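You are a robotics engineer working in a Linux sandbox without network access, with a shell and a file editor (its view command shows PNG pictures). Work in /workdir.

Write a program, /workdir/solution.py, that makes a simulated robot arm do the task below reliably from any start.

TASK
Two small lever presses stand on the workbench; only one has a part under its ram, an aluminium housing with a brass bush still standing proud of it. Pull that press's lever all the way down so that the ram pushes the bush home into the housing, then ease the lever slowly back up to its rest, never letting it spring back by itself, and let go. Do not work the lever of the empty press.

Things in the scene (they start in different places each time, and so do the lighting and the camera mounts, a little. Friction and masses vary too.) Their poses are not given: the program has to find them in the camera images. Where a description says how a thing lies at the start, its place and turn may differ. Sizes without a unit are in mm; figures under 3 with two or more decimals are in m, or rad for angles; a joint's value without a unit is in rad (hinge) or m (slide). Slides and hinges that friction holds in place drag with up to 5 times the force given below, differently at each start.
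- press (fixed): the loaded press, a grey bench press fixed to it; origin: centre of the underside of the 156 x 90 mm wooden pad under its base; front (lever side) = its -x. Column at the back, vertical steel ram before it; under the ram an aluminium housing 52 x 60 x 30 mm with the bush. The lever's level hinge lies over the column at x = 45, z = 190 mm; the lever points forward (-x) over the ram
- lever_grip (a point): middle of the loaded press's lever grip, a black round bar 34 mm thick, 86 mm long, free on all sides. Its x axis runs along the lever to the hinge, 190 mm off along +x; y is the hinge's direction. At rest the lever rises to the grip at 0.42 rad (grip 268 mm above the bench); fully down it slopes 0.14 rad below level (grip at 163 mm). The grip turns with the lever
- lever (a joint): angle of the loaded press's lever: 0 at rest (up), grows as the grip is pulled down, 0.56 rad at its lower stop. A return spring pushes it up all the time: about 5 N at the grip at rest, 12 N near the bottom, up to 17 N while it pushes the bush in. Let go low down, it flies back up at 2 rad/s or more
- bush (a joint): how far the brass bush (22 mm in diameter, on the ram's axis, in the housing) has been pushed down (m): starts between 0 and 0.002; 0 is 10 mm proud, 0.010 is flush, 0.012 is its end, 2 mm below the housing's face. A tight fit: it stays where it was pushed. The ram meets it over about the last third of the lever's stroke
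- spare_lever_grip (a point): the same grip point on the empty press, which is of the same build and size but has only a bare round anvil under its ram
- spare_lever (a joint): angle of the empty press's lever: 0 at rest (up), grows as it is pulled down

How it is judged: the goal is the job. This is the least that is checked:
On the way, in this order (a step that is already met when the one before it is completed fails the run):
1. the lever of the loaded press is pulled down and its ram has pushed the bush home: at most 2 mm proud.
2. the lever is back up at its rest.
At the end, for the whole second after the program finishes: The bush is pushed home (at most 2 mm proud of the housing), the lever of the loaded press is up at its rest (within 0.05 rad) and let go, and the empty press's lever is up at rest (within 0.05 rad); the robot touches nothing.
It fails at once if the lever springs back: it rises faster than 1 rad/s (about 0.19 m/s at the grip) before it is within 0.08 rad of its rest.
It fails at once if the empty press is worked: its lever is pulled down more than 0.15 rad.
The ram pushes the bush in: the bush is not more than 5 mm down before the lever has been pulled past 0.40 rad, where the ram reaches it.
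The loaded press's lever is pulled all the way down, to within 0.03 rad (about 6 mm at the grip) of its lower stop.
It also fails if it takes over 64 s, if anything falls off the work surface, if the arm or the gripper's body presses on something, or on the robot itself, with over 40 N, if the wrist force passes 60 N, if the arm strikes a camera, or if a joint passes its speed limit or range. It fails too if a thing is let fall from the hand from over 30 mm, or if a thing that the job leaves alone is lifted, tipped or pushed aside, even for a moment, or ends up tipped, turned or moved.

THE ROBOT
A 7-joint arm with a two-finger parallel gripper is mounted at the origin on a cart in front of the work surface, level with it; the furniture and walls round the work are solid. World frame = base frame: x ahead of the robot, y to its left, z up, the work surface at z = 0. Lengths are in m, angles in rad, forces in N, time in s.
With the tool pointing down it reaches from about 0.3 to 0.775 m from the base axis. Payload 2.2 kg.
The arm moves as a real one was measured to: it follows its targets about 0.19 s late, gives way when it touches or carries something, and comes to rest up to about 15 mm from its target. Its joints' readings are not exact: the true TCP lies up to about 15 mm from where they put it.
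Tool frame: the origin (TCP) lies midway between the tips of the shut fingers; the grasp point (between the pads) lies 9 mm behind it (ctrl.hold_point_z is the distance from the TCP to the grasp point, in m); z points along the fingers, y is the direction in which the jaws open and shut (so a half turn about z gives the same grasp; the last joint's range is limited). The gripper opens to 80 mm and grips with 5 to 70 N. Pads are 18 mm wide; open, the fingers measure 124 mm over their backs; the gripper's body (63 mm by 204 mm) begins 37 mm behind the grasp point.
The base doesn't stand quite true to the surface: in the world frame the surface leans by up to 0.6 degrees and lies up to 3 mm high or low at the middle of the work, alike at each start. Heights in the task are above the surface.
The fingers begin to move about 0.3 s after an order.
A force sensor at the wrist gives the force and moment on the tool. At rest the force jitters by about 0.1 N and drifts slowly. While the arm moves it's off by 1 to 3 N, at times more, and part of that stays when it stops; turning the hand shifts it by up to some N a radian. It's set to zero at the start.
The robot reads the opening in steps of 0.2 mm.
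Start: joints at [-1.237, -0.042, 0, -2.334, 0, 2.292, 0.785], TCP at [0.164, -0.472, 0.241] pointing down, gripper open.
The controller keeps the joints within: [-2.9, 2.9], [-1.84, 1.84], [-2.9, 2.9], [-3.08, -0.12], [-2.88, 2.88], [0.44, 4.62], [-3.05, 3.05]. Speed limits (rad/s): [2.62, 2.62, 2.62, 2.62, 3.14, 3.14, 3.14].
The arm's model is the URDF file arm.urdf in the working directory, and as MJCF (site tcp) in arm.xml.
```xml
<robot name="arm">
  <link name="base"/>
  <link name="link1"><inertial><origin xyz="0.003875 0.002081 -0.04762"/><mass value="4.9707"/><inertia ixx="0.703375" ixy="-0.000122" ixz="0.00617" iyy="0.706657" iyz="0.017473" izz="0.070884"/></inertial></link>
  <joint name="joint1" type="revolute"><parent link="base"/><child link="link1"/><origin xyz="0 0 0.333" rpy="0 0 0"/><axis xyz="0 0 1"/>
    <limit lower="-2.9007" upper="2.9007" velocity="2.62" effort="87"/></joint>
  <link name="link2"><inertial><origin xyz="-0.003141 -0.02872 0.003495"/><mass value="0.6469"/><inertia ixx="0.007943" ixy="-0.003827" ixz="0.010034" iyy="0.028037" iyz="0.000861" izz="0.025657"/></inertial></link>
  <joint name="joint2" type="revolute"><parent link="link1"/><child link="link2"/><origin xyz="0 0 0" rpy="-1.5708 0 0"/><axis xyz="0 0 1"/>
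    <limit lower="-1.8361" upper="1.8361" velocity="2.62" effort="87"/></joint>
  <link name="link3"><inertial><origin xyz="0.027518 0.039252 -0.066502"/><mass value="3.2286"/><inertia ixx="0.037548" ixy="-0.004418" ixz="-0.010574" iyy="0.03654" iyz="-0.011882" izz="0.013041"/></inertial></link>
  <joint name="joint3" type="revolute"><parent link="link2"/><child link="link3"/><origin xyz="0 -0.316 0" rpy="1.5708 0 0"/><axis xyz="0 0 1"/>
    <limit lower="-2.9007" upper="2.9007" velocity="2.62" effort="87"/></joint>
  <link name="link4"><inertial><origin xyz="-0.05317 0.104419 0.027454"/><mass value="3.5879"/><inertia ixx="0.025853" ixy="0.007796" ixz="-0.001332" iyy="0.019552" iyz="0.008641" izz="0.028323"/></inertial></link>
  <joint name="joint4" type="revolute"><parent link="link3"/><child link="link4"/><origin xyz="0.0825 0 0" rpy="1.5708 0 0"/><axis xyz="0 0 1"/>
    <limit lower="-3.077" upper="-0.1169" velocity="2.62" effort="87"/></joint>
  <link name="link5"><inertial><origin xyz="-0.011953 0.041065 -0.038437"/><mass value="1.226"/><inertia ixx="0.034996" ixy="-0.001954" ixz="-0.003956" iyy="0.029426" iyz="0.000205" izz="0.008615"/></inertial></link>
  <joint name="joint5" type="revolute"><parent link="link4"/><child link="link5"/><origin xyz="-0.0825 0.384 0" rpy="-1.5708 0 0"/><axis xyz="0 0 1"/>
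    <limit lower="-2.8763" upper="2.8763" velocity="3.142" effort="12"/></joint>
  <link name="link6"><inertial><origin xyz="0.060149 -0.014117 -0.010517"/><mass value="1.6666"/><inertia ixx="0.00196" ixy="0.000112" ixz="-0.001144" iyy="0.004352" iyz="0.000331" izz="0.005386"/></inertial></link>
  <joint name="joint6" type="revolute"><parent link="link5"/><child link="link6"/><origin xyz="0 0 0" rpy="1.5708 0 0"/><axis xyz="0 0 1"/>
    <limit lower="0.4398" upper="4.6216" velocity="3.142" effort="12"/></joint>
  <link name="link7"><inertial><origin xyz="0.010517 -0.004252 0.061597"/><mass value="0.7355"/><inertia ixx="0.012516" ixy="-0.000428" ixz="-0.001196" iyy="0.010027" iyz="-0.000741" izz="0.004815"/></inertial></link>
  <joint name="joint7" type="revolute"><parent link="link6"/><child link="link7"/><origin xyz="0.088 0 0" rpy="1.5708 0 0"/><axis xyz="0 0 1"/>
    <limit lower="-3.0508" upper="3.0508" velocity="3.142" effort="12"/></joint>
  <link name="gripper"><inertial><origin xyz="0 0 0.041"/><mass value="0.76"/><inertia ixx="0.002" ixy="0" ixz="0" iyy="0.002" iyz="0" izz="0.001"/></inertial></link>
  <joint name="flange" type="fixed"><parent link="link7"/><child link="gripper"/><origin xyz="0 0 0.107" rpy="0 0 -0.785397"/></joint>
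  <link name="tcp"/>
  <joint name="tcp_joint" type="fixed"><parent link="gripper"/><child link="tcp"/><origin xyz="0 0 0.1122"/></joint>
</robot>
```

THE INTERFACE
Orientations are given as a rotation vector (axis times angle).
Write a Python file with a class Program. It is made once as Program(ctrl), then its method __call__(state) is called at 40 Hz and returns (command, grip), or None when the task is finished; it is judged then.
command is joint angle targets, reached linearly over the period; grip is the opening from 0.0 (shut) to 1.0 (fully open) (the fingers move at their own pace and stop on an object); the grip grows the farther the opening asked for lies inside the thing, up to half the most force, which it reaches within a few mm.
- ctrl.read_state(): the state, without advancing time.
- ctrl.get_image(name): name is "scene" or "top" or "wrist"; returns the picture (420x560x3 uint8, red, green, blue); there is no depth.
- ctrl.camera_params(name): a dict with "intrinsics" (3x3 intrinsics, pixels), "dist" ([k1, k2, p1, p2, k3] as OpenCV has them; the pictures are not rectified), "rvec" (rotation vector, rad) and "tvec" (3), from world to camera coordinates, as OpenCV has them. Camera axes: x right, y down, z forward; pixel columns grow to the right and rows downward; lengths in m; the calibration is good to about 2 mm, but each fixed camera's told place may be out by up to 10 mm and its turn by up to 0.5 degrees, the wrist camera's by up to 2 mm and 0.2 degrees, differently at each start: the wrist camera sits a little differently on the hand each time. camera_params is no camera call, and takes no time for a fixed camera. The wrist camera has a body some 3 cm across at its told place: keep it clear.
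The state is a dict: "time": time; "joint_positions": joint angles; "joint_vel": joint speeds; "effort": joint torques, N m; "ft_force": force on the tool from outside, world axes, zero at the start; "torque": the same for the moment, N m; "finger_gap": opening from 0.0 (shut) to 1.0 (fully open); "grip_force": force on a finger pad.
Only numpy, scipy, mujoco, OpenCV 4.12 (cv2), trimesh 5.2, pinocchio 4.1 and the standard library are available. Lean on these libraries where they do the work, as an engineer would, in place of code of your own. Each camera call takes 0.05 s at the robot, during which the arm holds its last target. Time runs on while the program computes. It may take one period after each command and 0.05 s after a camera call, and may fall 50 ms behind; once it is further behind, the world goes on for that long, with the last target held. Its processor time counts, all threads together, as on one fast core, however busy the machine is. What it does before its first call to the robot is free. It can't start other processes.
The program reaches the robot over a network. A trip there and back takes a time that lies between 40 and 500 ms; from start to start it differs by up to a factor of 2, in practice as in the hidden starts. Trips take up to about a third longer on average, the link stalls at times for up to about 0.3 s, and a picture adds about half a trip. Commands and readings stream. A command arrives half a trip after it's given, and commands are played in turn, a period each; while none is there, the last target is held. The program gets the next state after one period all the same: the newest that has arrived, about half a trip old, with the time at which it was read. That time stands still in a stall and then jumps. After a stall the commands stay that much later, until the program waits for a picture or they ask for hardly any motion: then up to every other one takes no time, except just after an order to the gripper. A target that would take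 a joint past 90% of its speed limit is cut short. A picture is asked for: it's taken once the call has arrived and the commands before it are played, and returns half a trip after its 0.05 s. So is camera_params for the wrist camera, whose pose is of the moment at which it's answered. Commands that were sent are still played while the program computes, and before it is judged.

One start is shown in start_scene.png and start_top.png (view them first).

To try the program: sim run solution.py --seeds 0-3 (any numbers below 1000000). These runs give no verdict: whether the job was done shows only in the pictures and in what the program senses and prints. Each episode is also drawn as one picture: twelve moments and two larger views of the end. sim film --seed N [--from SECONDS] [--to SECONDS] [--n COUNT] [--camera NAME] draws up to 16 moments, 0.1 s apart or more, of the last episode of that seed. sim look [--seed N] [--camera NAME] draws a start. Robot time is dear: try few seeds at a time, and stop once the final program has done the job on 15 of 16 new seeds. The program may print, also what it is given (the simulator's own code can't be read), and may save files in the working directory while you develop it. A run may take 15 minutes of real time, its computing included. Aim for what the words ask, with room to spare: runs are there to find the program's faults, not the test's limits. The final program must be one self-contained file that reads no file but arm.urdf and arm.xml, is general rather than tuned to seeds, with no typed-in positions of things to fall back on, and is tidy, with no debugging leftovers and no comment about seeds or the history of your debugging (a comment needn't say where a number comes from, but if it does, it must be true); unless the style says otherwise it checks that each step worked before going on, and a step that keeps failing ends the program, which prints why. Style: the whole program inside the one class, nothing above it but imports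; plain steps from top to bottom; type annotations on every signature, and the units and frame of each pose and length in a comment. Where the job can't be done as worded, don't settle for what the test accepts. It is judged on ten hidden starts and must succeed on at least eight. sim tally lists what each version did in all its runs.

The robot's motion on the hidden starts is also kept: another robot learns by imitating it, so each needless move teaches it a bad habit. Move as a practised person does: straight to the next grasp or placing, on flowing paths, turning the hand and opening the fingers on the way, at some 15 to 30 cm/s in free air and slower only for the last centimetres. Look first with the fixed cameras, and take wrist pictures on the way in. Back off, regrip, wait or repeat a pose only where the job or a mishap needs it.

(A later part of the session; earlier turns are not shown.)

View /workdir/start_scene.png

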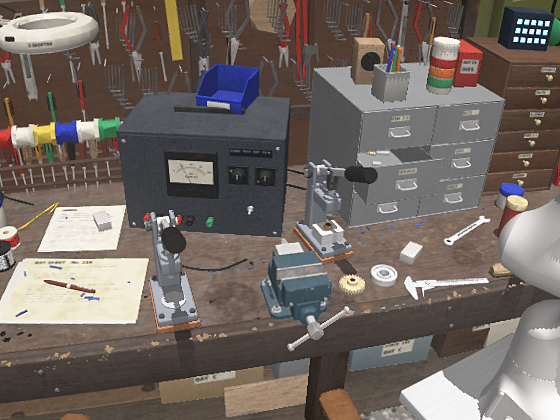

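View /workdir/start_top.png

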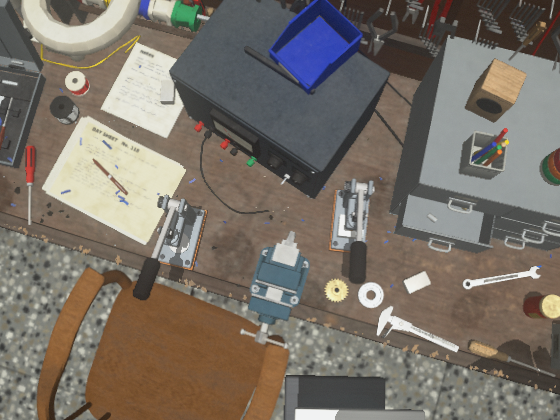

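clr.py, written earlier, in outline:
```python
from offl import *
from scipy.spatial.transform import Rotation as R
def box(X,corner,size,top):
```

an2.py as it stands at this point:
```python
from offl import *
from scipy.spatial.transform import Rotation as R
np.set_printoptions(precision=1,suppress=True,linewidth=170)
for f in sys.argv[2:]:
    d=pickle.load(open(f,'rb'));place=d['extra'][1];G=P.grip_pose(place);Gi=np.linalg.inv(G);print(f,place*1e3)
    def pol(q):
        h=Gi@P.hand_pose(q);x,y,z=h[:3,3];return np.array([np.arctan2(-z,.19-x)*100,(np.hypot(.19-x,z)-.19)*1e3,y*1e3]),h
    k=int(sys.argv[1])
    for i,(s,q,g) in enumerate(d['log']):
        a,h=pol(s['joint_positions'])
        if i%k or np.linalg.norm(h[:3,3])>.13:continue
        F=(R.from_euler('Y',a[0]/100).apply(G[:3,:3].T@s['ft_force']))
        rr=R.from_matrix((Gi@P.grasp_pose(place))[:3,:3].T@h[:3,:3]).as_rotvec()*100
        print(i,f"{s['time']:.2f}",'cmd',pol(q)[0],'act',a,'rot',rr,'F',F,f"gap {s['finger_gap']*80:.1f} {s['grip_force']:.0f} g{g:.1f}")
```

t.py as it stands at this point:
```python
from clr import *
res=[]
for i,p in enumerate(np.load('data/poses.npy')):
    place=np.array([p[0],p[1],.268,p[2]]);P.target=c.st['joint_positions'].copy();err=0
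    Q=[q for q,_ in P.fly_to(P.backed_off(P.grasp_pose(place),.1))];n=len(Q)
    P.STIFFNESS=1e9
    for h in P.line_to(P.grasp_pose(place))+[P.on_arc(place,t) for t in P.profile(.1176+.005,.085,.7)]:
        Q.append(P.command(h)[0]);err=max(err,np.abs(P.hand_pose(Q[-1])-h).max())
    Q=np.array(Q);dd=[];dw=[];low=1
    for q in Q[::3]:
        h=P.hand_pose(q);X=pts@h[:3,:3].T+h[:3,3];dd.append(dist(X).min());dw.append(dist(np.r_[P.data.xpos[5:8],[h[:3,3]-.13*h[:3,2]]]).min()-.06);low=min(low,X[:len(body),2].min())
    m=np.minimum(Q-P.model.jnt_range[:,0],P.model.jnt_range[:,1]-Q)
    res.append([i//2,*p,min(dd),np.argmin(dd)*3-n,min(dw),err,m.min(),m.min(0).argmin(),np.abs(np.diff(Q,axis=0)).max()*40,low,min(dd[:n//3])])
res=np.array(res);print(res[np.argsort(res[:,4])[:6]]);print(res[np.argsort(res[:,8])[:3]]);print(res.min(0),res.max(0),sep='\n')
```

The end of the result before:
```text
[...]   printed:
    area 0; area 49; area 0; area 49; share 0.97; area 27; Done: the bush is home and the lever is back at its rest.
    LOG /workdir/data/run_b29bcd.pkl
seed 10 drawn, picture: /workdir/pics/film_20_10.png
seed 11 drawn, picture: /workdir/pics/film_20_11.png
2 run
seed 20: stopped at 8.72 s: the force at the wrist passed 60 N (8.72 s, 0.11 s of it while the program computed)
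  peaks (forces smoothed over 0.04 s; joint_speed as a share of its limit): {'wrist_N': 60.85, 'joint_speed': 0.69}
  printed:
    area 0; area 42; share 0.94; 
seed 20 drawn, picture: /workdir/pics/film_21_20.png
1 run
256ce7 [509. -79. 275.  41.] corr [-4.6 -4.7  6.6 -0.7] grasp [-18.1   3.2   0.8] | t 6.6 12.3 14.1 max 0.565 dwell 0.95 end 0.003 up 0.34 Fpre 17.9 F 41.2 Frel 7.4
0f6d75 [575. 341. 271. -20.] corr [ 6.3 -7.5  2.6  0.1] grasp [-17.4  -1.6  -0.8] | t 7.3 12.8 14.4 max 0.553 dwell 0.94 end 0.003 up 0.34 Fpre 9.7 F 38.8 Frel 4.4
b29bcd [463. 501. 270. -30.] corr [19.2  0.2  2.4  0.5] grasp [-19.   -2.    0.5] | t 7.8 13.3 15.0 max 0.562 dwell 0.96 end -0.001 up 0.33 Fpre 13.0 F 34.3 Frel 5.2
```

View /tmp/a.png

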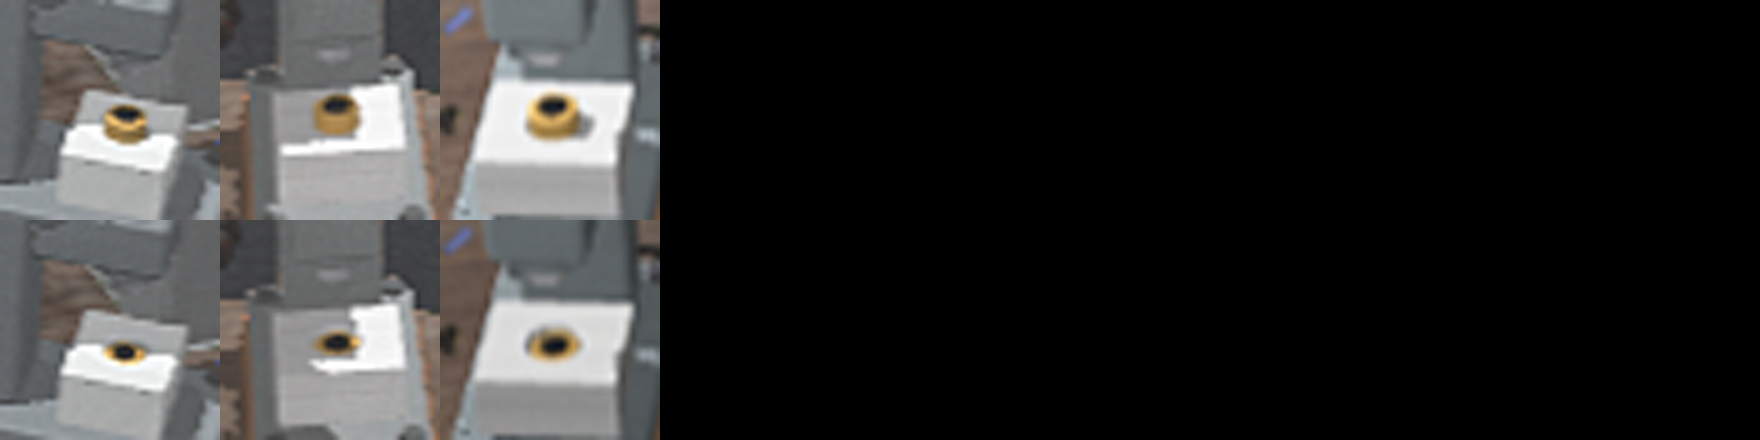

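```bash
cd /workdir; sim film --seed 20 --from 6.5 --to 8.7 --n 8; cat > t3.py <<'E'
from clr import *
for p in [(0.4905,-0.0676,0.7127),(.43,.05,-.1)]:
    place=np.array([p[0],p[1],.268,p[2]]);P.target=c.st['joint_positions'].copy()
    Q=[q for q,_ in P.fly_to(P.backed_off(P.grasp_pose(place),.1))];n=len(Q)
    Q+=[P.command(h)[0] for h in P.line_to(P.grasp_pose(place))+[P.on_arc(place,t) for t in P.profile(.15,.085,.7)]]
    print(n);print(np.array(Q)[::10])
print(np.load('data/poses.npy')[40:42])
E
python t3.py; python an2.py 4 data/run_256ce7.pkl | head -70
```

View /workdir/pics/film_21_20.png

```text
picture: /workdir/pics/part_1_20.png
111
[[-1.237  -0.042   0.     -2.334  -0.      2.292   0.785 ]
 [-1.2331 -0.0587  0.0033 -2.334  -0.006   2.2762  0.7695]
 [-1.2018 -0.1554  0.0266 -2.3426 -0.035   2.1939  0.6847]
 [-1.1312 -0.2878  0.0695 -2.3681 -0.0626  2.0963  0.5717]
 [-1.0364 -0.3948  0.1169 -2.3895 -0.078   2.0192  0.4715]
 [-0.9252 -0.4658  0.1668 -2.3948 -0.0875  1.9594  0.3844]
 [-0.8048 -0.4949  0.2184 -2.3797 -0.097   1.9172  0.3083]
 [-0.6827 -0.48    0.2697 -2.3438 -0.1129  1.8937  0.24  ]
 [-0.5641 -0.4221  0.3176 -2.2897 -0.1417  1.89    0.1763]
 [-0.4535 -0.3265  0.3554 -2.2283 -0.1894  1.9111  0.1161]
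 [-0.3732 -0.2494  0.35   -2.2073 -0.2378  1.9551  0.0811]
 [-0.3237 -0.2359  0.31   -2.2096 -0.2554  1.9648  0.082 ]
 [-0.2848 -0.2283  0.2698 -2.2233 -0.2693  1.9814  0.0921]
 [-0.2618 -0.1976  0.2264 -2.2849 -0.3005  2.0703  0.1112]
 [-0.2483 -0.1522  0.186  -2.3415 -0.3396  2.1695  0.1348]
 [-0.2303 -0.1304  0.1566 -2.3602 -0.3593  2.2082  0.147 ]
 [-0.2091 -0.1295  0.1353 -2.3612 -0.3632  2.209   0.1498]
 [-0.195  -0.1305  0.1105 -2.3865 -0.3638  2.2461  0.1501]
 [-0.1918 -0.1428  0.0697 -2.4654 -0.3283  2.384   0.1245]
 [-0.1909 -0.1393  0.0316 -2.5419 -0.2789  2.538   0.0844]
 [-0.186  -0.1168 -0.0026 -2.6077 -0.2038  2.6956  0.0207]
 [-0.1656 -0.0748 -0.034  -2.661  -0.0629  2.8539 -0.0976]
 [-0.11   -0.0131 -0.051  -2.6899  0.2812  2.9969 -0.3784]
 [-0.1163  0.0708  0.049  -2.6332  0.9662  3.0614 -0.9551]
 [-0.1293  0.1229  0.0839 -2.5923  1.1639  3.0776 -1.1335]
 [-0.121   0.1315  0.0784 -2.5857  1.1898  3.0795 -1.1569]]
118
[[-1.237  -0.042   0.     -2.334  -0.      2.292   0.785 ]
 [-1.2339 -0.0584  0.0027 -2.3331 -0.0009  2.2719  0.7778]
 [-1.2083 -0.1535  0.0222 -2.3362 -0.0029  2.1634  0.7438]
 [-1.151  -0.2837  0.0604 -2.3535  0.0056  2.0257  0.7122]
 [-1.0737 -0.3914  0.1044 -2.3685  0.0264  1.9081  0.6977]
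 [-0.9814 -0.4681  0.1524 -2.3707  0.0567  1.8094  0.6988]
 [-0.8786 -0.5091  0.2037 -2.3563  0.093   1.7311  0.7141]
 [-0.77   -0.5114  0.2573 -2.3243  0.1307  1.6761  0.7408]
 [-0.6596 -0.4747  0.3111 -2.2761  0.1638  1.6462  0.7753]
 [-0.5489 -0.4012  0.362  -2.2164  0.1855  1.6431  0.8136]
 [-0.4415 -0.3067  0.3978 -2.1669  0.1897  1.6719  0.8466]
 [-0.3636 -0.2609  0.3801 -2.1664  0.1809  1.7071  0.8586]
 [-0.3115 -0.2542  0.3357 -2.1686  0.1702  1.7125  0.8682]
 [-0.2638 -0.2528  0.2983 -2.2109  0.1645  1.7542  0.8754]
 [-0.2167 -0.246   0.2706 -2.3093  0.1645  1.8582  0.8807]
 [-0.174  -0.2282  0.2449 -2.389   0.1636  1.9547  0.8866]
 [-0.1397 -0.2217  0.2149 -2.4047  0.1578  1.9761  0.8926]
 [-0.1105 -0.2205  0.1872 -2.4093  0.152   1.9814  0.8977]
 [-0.0816 -0.241   0.1666 -2.4677  0.1511  2.0561  0.8987]
 [-0.0517 -0.2793  0.1538 -2.5768  0.153   2.2144  0.8984]
 [-0.0241 -0.2986  0.1446 -2.6786  0.1532  2.3866  0.9012]
 [ 0.0006 -0.293   0.1382 -2.7683  0.1504  2.5717  0.9075]
 [ 0.0202 -0.2568  0.1345 -2.843   0.1414  2.7721  0.9189]
 [ 0.0247 -0.1854  0.1389 -2.8992  0.1139  2.9888  0.9442]
 [-0.0845 -0.0896  0.2289 -2.9272  0.0048  3.1853  1.0296]
 [-0.2998 -0.0469  0.422  -2.9196 -0.0757  3.2227  1.089 ]]
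[[ 0.4866  0.3332  0.3382]
 [ 0.422   0.0597 -0.1934]]
data/run_256ce7.pkl [508.5 -78.7 274.6 720. ]
112 3.92 cmd [-41.3  51.7  22.9] act [-35.5  90.9  30.7] rot [ 2.6  0.1 15.6] F [-0.2  1.4 -0.2] gap 80.0 0 g1.0
116 4.03 cmd [-41.3  51.7  22.9] act [-38.2  72.9  32.5] rot [ 1.8 -0.   9. ] F [ 0.9 -0.4  0.2] gap 80.0 0 g1.0
120 4.10 cmd [-41.3  51.7  22.9] act [-39.1  61.8  32.7] rot [ 1.4 -0.1  5.5] F [0.2 2.  1. ] gap 80.0 0 g1.0
124 4.22 cmd [-41.3  51.7  22.9] act [-38.9  50.4  31.7] rot [ 1.4 -0.4  2.2] F [ 1.7  1.  -0.3] gap 80.0 0 g1.0
128 4.80 cmd [-41.   51.3  22.7] act [-39.   48.5  28.3] rot [ 1.5 -0.2  0.6] F [ 0.5  0.6 -0. ] gap 80.0 0 g1.0
132 4.89 cmd [-39.3  48.9  21.6] act [-39.   48.5  28.3] rot [ 1.5 -0.2  0.6] F [0.5 0.5 0.1] gap 80.0 0 g1.0
136 4.98 cmd [-35.3  43.8  18.9] act [-39.   48.5  28.3] rot [ 1.5 -0.2  0.6] F [ 0.6  0.6 -0.1] gap 80.0 0 g1.0
140 5.09 cmd [-29.3  37.2  15.1] act [-39.   48.6  28.2] rot [ 1.5 -0.2  0.6] F [0.8 0.5 0.1] gap 80.0 0 g1.0
144 5.17 cmd [-22.3  30.9  11. ] act [-39.1  48.8  28.1] rot [ 1.4 -0.2  0.6] F [ 0.8  0.5 -0. ] gap 80.0 0 g1.0
148 5.30 cmd [-15.   25.8   6.8] act [-38.8  49.1  27.2] rot [ 1.4 -0.2  0.4] F [0.1 0.6 0.9] gap 80.0 0 g1.0
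152 5.39 cmd [-8.5 22.4  3.2] act [-37.8  47.5  25.1] rot [ 1.3 -0.1  0.3] F [-0.3  1.4  1.6] gap 80.0 0 g1.0
156 5.49 cmd [-4.2 20.7  0.9] act [-34.3  43.   21.4] rot [1.2 0.  0.1] F [0.2 0.8 0.7] gap 80.0 0 g0.0
160 5.60 cmd [-2.6 20.1  0.1] act [-28.4  36.7  16.8] rot [ 1.5 -0.  -0.2] F [-0.1  0.4 -0.3] gap 80.0 0 g0.0
164 5.69 cmd [-2.4 20.1 -0. ] act [-22.2  31.3  12.5] rot [ 1.6 -0.1 -0.5] F [ 0.4  1.  -0.7] gap 80.0 0 g0.0
168 5.80 cmd [-2.4 20.1 -0. ] act [-14.   26.    7.7] rot [ 1.8 -0.2 -0.5] F [ 0.4  0.6 -0.4] gap 80.0 0 g0.0
172 5.90 cmd [-2.4 20.1 -0. ] act [-7.2 22.7  4.3] rot [ 2.1 -0.4 -0.4] F [ 0.3 -0.1 -0.6] gap 80.0 0 g0.0
176 5.98 cmd [-2.4 20.1 -0. ] act [-3.  21.   2.4] rot [ 2.4 -0.5 -0.4] F [-0.1 -0.2 -1.3] gap 80.0 0 g0.0
180 6.09 cmd [-2.4 20.1 -0. ] act [-0.5 19.9  1.5] rot [ 2.6 -0.6 -0.3] F [ 0.   0.2 -0.5] gap 77.3 0 g0.0
184 6.19 cmd [-2.4 20.1 -0. ] act [-0.3 19.3  1.6] rot [ 2.6 -0.6 -0.3] F [ 0.3 -0.   0.2] gap 68.4 0 g0.0
188 6.30 cmd [-2.4 20.1 -0. ] act [-0.5 18.5  2.2] rot [ 2.5 -0.5 -0.4] F [0.5 0.4 0.1] gap 57.9 0 g0.0
192 6.40 cmd [-2.4 20.1 -0. ] act [-0.6 18.2  2.5] rot [ 2.5 -0.5 -0.4] F [0.4 0.4 0.5] gap 48.0 0 g0.0
196 6.49 cmd [-2.4 20.1 -0. ] act [-0.6 18.1  2.5] rot [ 2.5 -0.5 -0.4] F [ 0.6  0.3 -0.2] gap 38.9 0 g0.0
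200 6.57 cmd [-2.4 20.1 -0. ] act [-0.4 18.1  3.2] rot [ 2.5 -0.6 -0.5] F [-3.4 -2.8  0.7] gap 33.3 35 g0.0
204 6.70 cmd [-2.3 20.1 -0. ] act [-0.5 18.2  3.1] rot [ 2.4 -0.6 -0.3] F [-0.5  1.1  1.2] gap 33.3 35 g0.0
208 6.79 cmd [-1.8 20.  -0. ] act [-0.5 18.2  3.1] rot [ 2.4 -0.6 -0.3] F [-0.4  1.   1.4] gap 33.3 35 g0.0
212 6.90 cmd [-0.5 20.  -0. ] act [-0.5 18.2  3.1] rot [ 2.4 -0.6 -0.3] F [-0.3  0.9  1.4] gap 33.3 35 g0.0
216 7.00 cmd [ 2. 20. -0.] act [-0.5 18.2  3.1] rot [ 2.4 -0.6 -0.3] F [-0.2  1.2  1.1] gap 33.3 35 g0.0
220 7.08 cmd [ 5.3 20.  -0. ] act [-0.5 18.2  3.1] rot [ 2.4 -0.6 -0.3] F [-0.1  1.2  1.2] gap 33.3 35 g0.0
224 7.20 cmd [ 9.2 20.  -0. ] act [-0.5 18.2  3.1] rot [ 2.5 -0.6 -0.3] F [0.2 1.2 0.6] gap 33.3 35 g0.0
228 7.30 cmd [13.2 20.  -0. ] act [-0.4 18.2  3.1] rot [ 2.5 -0.5 -0.3] F [-0.7  1.6  2.1] gap 33.3 35 g0.0
232 7.39 cmd [17.2 20.  -0. ] act [ 0.1 18.2  3.1] rot [ 2.5 -0.3 -0.2] F [-3.2  4.7  3.7] gap 33.3 35 g0.0
236 7.48 cmd [21.2 20.1 -0. ] act [ 1.8 18.1  3. ] rot [ 2.2  0.6 -0. ] F [-4.1  6.5  4.8] gap 33.3 35 g0.0
240 7.59 cmd [25.3 20.1 -0. ] act [ 5.3 18.1  3. ] rot [1.6 2.9 0.7] F [-3.7  6.9  5. ] gap 33.3 35 g0.0
244 7.69 cmd [29.3 20.1 -0. ] act [ 9.2 18.   3. ] rot [1.2 5.8 1.8] F [-3.5  6.8  5.3] gap 33.3 35 g0.0
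248 7.78 cmd [33.3 20.1  0. ] act [13.1 18.   3.1] rot [0.9 8.9 2.5] F [-4.1  7.3  7.8] gap 33.3 35 g0.0
252 7.88 cmd [37.3 20.2  0. ] act [17.1 18.   3.1] rot [ 0.7 12.5  3.3] F [-2.7  6.2  6.6] gap 33.3 35 g0.0
256 7.99 cmd [41.3 20.2  0. ] act [21.2 18.   3.1] rot [ 0.4 16.5  4.1] F [-1.3  3.9  5.9] gap 33.3 35 g0.0
260 8.09 cmd [45.4 20.2  0. ] act [24.3 17.9  3.2] rot [-0.1 20.4  4.8] F [1.2 3.5 5.2] gap 33.3 35 g0.0
264 8.19 cmd [49.4 20.3  0. ] act [27.4 17.9  3.2] rot [-0.5 24.2  5.5] F [1.4 2.9 6. ] gap 33.3 35 g0.0
268 8.30 cmd [53.4 20.3  0. ] act [31.1 17.9  3.2] rot [-0.7 28.3  6.3] F [1.2 2.6 6.7] gap 33.3 35 g0.0
272 8.37 cmd [57.4 20.4 -0. ] act [33.6 17.9  3.2] rot [-0.8 30.8  6.8] F [0.9 3.4 7.1] gap 33.3 35 g0.0
276 8.49 cmd [61.4 20.4 -0. ] act [38.2 17.8  3.2] rot [-0.8 35.6  7.7] F [-2.3  3.5  6.5] gap 33.3 35 g0.0
280 8.60 cmd [65.2 20.9 -0. ] act [42.  17.9  3.1] rot [-0.8 40.   8.5] F [-2.1  4.  10.4] gap 33.3 35 g0.0
284 8.68 cmd [68.3 21.6 -0. ] act [44.2 17.9  3. ] rot [-0.9 43.7  9.2] F [-2.4  4.3 11.7] gap 33.3 35 g0.0
288 8.78 cmd [70.4 22.2 -0. ] act [47. 18.  3.] rot [-1.3 48.1 10. ] F [-1.9  4.6 11.1] gap 33.3 35 g0.0
292 8.89 cmd [71.5 22.5 -0. ] act [50.  18.   2.9] rot [-2.2 52.2 11.1] F [-1.5  0.7 11.9] gap 33.3 35 g0.0
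296 9.00 cmd [71.8 22.7 -0. ] act [53.1 18.2  2.8] rot [-3.1 55.5 11.8] F [-1.4  0.8 13.6] gap 33.3 35 g0.0
300 9.09 cmd [71.9 22.7 -0. ] act [55.9 18.3  2.6] rot [-3.1 56.5 12.3] F [-1.9  1.5 14.9] gap 33.3 35 g0.0
304 9.16 cmd [71.8 22.6 -0. ] act [56.5 18.3  2.6] rot [-3.6 57.  12.5] F [-5.3 10.1 28.1] gap 33.3 35 g0.0
308 9.29 cmd [71.2 22.4 -0. ] act [56.5 18.3  2.6] rot [-4.7 57.5 12.7] F [-3.9  7.2 24.2] gap 33.3 35 g0.0
312 9.39 cmd [69.5 21.9 -0. ] act [56.5 18.3  2.6] rot [-5.  57.7 12.7] F [-3.7  7.9 24.7] gap 33.3 35 g0.0
316 9.48 cmd [66.9 21.2 -0. ] act [56.5 18.4  2.5] rot [-5.  57.8 12.7] F [-3.2  8.2 24.4] gap 33.3 35 g0.0
320 9.60 cmd [63.8 20.6 -0. ] act [56.5 18.4  2.6] rot [-5.1 57.9 12.7] F [-3.1  8.1 24. ] gap 33.3 35 g0.0
324 9.68 cmd [60.7 20.4 -0. ] act [56.5 18.4  2.6] rot [-5.1 57.9 12.7] F [-3.7  7.8 24.1] gap 33.3 35 g0.0
328 9.80 cmd [57.6 20.4  0. ] act [56.5 18.4  2.5] rot [-5.1 57.9 12.7] F [-3.7  8.  24.1] gap 33.3 35 g0.0
332 9.89 cmd [54.5 20.4  0. ] act [56.5 18.3  2.4] rot [-5.1 57.8 12.6] F [-4.8 11.6 23.7] gap 33.3 35 g0.0
336 10.00 cmd [51.4 20.3  0. ] act [56.3 18.3  2.4] rot [-5.  57.3 12.5] F [-3.7  9.8 18.3] gap 33.3 35 g0.0
340 10.09 cmd [48.3 20.3  0. ] act [56.2 18.2  2.4] rot [-4.8 56.2 12.3] F [-3.7 10.2 15.3] gap 33.3 35 g0.0
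344 10.17 cmd [45.2 20.2  0. ] act [56.1 18.   2.4] rot [-4.2 54.6 12. ] F [-2.7 10.  10.5] gap 33.3 35 g0.0
348 10.21 cmd [42.1 20.2  0. ] act [56.  17.9  2.4] rot [-3.9 53.4 11.8] F [-3.3  9.9 10.3] gap 33.3 35 g0.0
352 10.21 cmd [39.  20.2  0. ] act [56.  17.9  2.4] rot [-3.9 53.4 11.8] F [-3.3  9.9 10.3] gap 33.3 35 g0.0
356 10.49 cmd [35.9 20.2  0. ] act [51.2 17.5  2.8] rot [-3.  45.6 10.2] F [-3.   8.4  8.7] gap 33.3 35 g0.0
360 10.57 cmd [32.8 20.1  0. ] act [49.  17.6  2.9] rot [-3.  44.5  9.9] F [-2.2  6.7  9.3] gap 33.3 35 g0.0
364 10.68 cmd [29.7 20.1  0. ] act [47.5 17.6  3. ] rot [-3.2 44.1  9.5] F [-1.3  4.1  7.5] gap 33.3 35 g0.0
368 10.78 cmd [26.6 20.1  0. ] act [46.3 17.5  3.1] rot [-3.2 42.6  9.2] F [-2.6  4.   7. ] gap 33.3 35 g0.0
372 10.88 cmd [23.5 20.1  0. ] act [44.4 17.5  3.1] rot [-2.9 40.2  8.8] F [-1.9  4.3  7.4] gap 33.3 35 g0.0
376 10.98 cmd [20.4 20.1  0. ] act [41.6 17.6  3.1] rot [-2.6 37.8  8.2] F [-0.7  4.7  6.5] gap 33.3 35 g0.0
380 11.07 cmd [17.2 20.   0. ] act [38.6 17.6  3.2] rot [-2.4 35.5  7.6] F [-1.5  4.5  5.7] gap 33.3 35 g0.0
384 11.18 cmd [14.1 20.  -0. ] act [35.4 17.6  3.2] rot [-2.3 32.9  6.9] F [-1.5  4.   4.5] gap 33.3 35 g0.0
Exception ignored on flushing sys.stdout:
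BrokenPipeError: [Errno 32] Broken pipe
```

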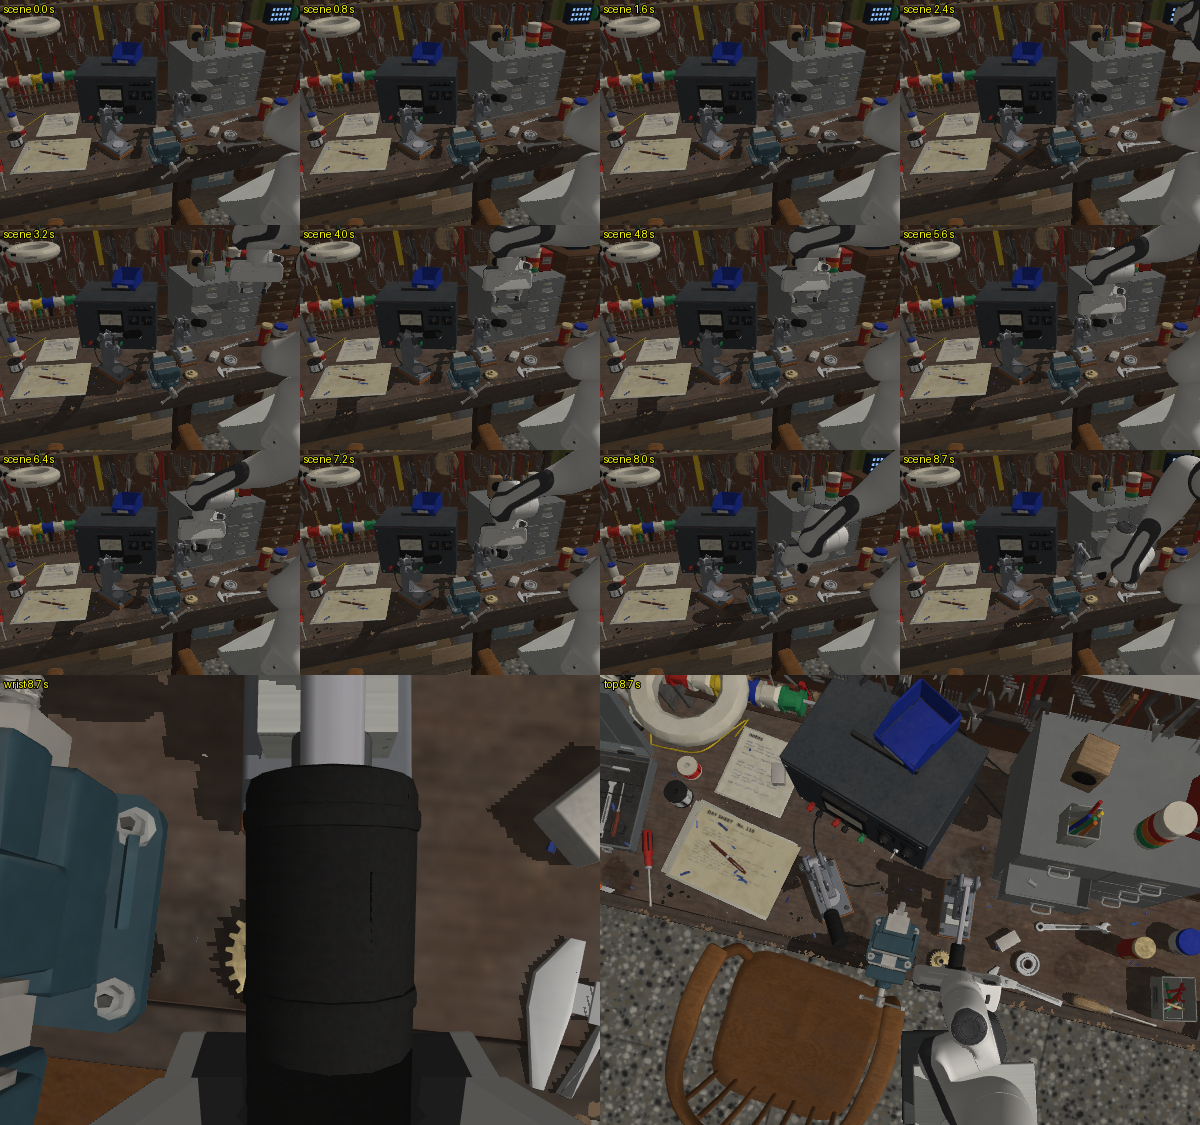

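```bash
cd /workdir; cat > t.py <<'E'
from clr import *
poses=np.load('data/poses.npy');poses=np.r_[poses[poses[:,1]<.2],poses[poses[:,1]>.2][::3],[[.39,0,0],[.39,-.05,.6],[.40,.1,-.6],[.46,.52,-.6],[.57,.45,1]]]
def run(name,pitch,share,roll):
  res=[];P.ROLL=roll
  for i,p in enumerate(poses):
    P.PITCH=pitch(np.hypot(p[0],p[1]))
    place=np.array([p[0],p[1],.268,p[2]]);P.target=c.st['joint_positions'].copy();err=0
    Q=[q for q,_ in P.fly_to(P.backed_off(P.grasp_pose(place),.1))];n=len(Q)
    Q+=[P.command(h)[0] for h in P.line_to(P.grasp_pose(place))];n2=len(Q);Hs=[]
    g=P.grasp_pose(place)
    for t in P.profile(.15,.085,.7):
        h=P.on_arc(place,t);rv=R.from_matrix(h[:3,:3]@g[:3,:3].T).as_rotvec();h[:3,:3]=R.from_rotvec(rv*share).as_matrix()@g[:3,:3]
        Q.append(P.command(h)[0]);err=max(err,np.abs(P.hand_pose(Q[-1])-h).max())
    Q=np.array(Q);dd=[];dw=[]
    for k in list(range(n//2,len(Q),6))+[len(Q)-1]:
        h=P.hand_pose(Q[k]);h[2,3]+=.03*max(0,k-n2)/(len(Q)-n2);X=pts@h[:3,:3].T+h[:3,3];dd.append(dist(X).min());dw.append(dist(np.r_[P.data.xpos[5:8],[h[:3,3]-.13*h[:3,2]]]).min()-.06)
    m=np.minimum(Q-P.model.jnt_range[:,0],P.model.jnt_range[:,1]-Q);v=np.abs(np.diff(Q,axis=0))*40
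    res.append([min(dd),min(dw),err,m.min(),Q[:,5].max(),Q[:,3].max(),v[:n].max(),v[n2:].max()])
  res=np.array(res);print(name,'clear',np.sort(res[:,0])[:4],'wrist %.3f err %.4f margin %.2f'%(res[:,1].min(),res[:,2].max(),res[:,3].min()),'q6',np.sort(res[:,4])[[-1,-4,-20]],'q4 %.2f vfly %.2f vstroke'%(res[:,5].max(),res[:,6].max()),np.sort(res[:,7])[[-1,-4,-20]],flush=True)
import sys
k=int(sys.argv[1])
[lambda:run('rigid0',lambda r:0,1,.3),lambda:run('rigid r',lambda r:np.interp(r,[.42,.6],[-.12,.15]),1,.3),lambda:run('part .5',lambda r:.14,.5,.3),lambda:run('part .4 roll .35',lambda r:.18,.4,.35)][k]()
E
for k in 0 1 2 3; do python t.py $k & done; wait
python - <<'E'
import pickle,glob,numpy as np
for f in glob.glob('/workdir/data/run_*'):
    L=pickle.load(open(f,'rb'))['log'];F=np.array([np.linalg.norm(s['ft_force']) for s,_,_ in L]);i0=np.argmax([s['grip_force']>20 for s,_,_ in L])
    print(i0,[(i,F[i].round(1),round(L[i][0]['finger_gap']*80)) for i in np.nonzero(F[:i0]>4)[0]])
E
```

```text
part .4 roll .35 clear [0.0033 0.0055 0.0157 0.0271] wrist 0.050 err 1.8786 margin 0.05 q6 [4.5716 2.8933 2.7716] q4 -0.17 vfly 22.47 vstroke [240.064    0.4696   0.4442]
rigid r clear [0.0091 0.0148 0.0244 0.0308] wrist 0.048 err 1.8036 margin 0.05 q6 [4.5716 3.0149 2.9539] q4 -0.17 vfly 33.27 vstroke [240.064    0.8586   0.7576]
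rigid0 clear [-0.0072  0.0093  0.0136  0.0233] wrist -0.005 err 1.8358 margin 0.05 q6 [4.5716 3.0528 2.9423] q4 -0.17 vfly 71.93 vstroke [226.104    0.8449   0.7853]
part .5 clear [0.0026 0.0064 0.0165 0.0264] wrist 0.050 err 1.9699 margin 0.05 q6 [4.5716 2.8704 2.7658] q4 -0.17 vfly 49.72 vstroke [240.064    0.5195   0.4944]
200 [(np.int64(199), np.float64(17.9), 34)]
247 [(np.int64(245), np.float64(8.2), 36), (np.int64(246), np.float64(9.7), 34)]
258 [(np.int64(254), np.float64(13.0), 41), (np.int64(255), np.float64(9.2), 40), (np.int64(256), np.float64(6.4), 39), (np.int64(257), np.float64(9.4), 36)]
```

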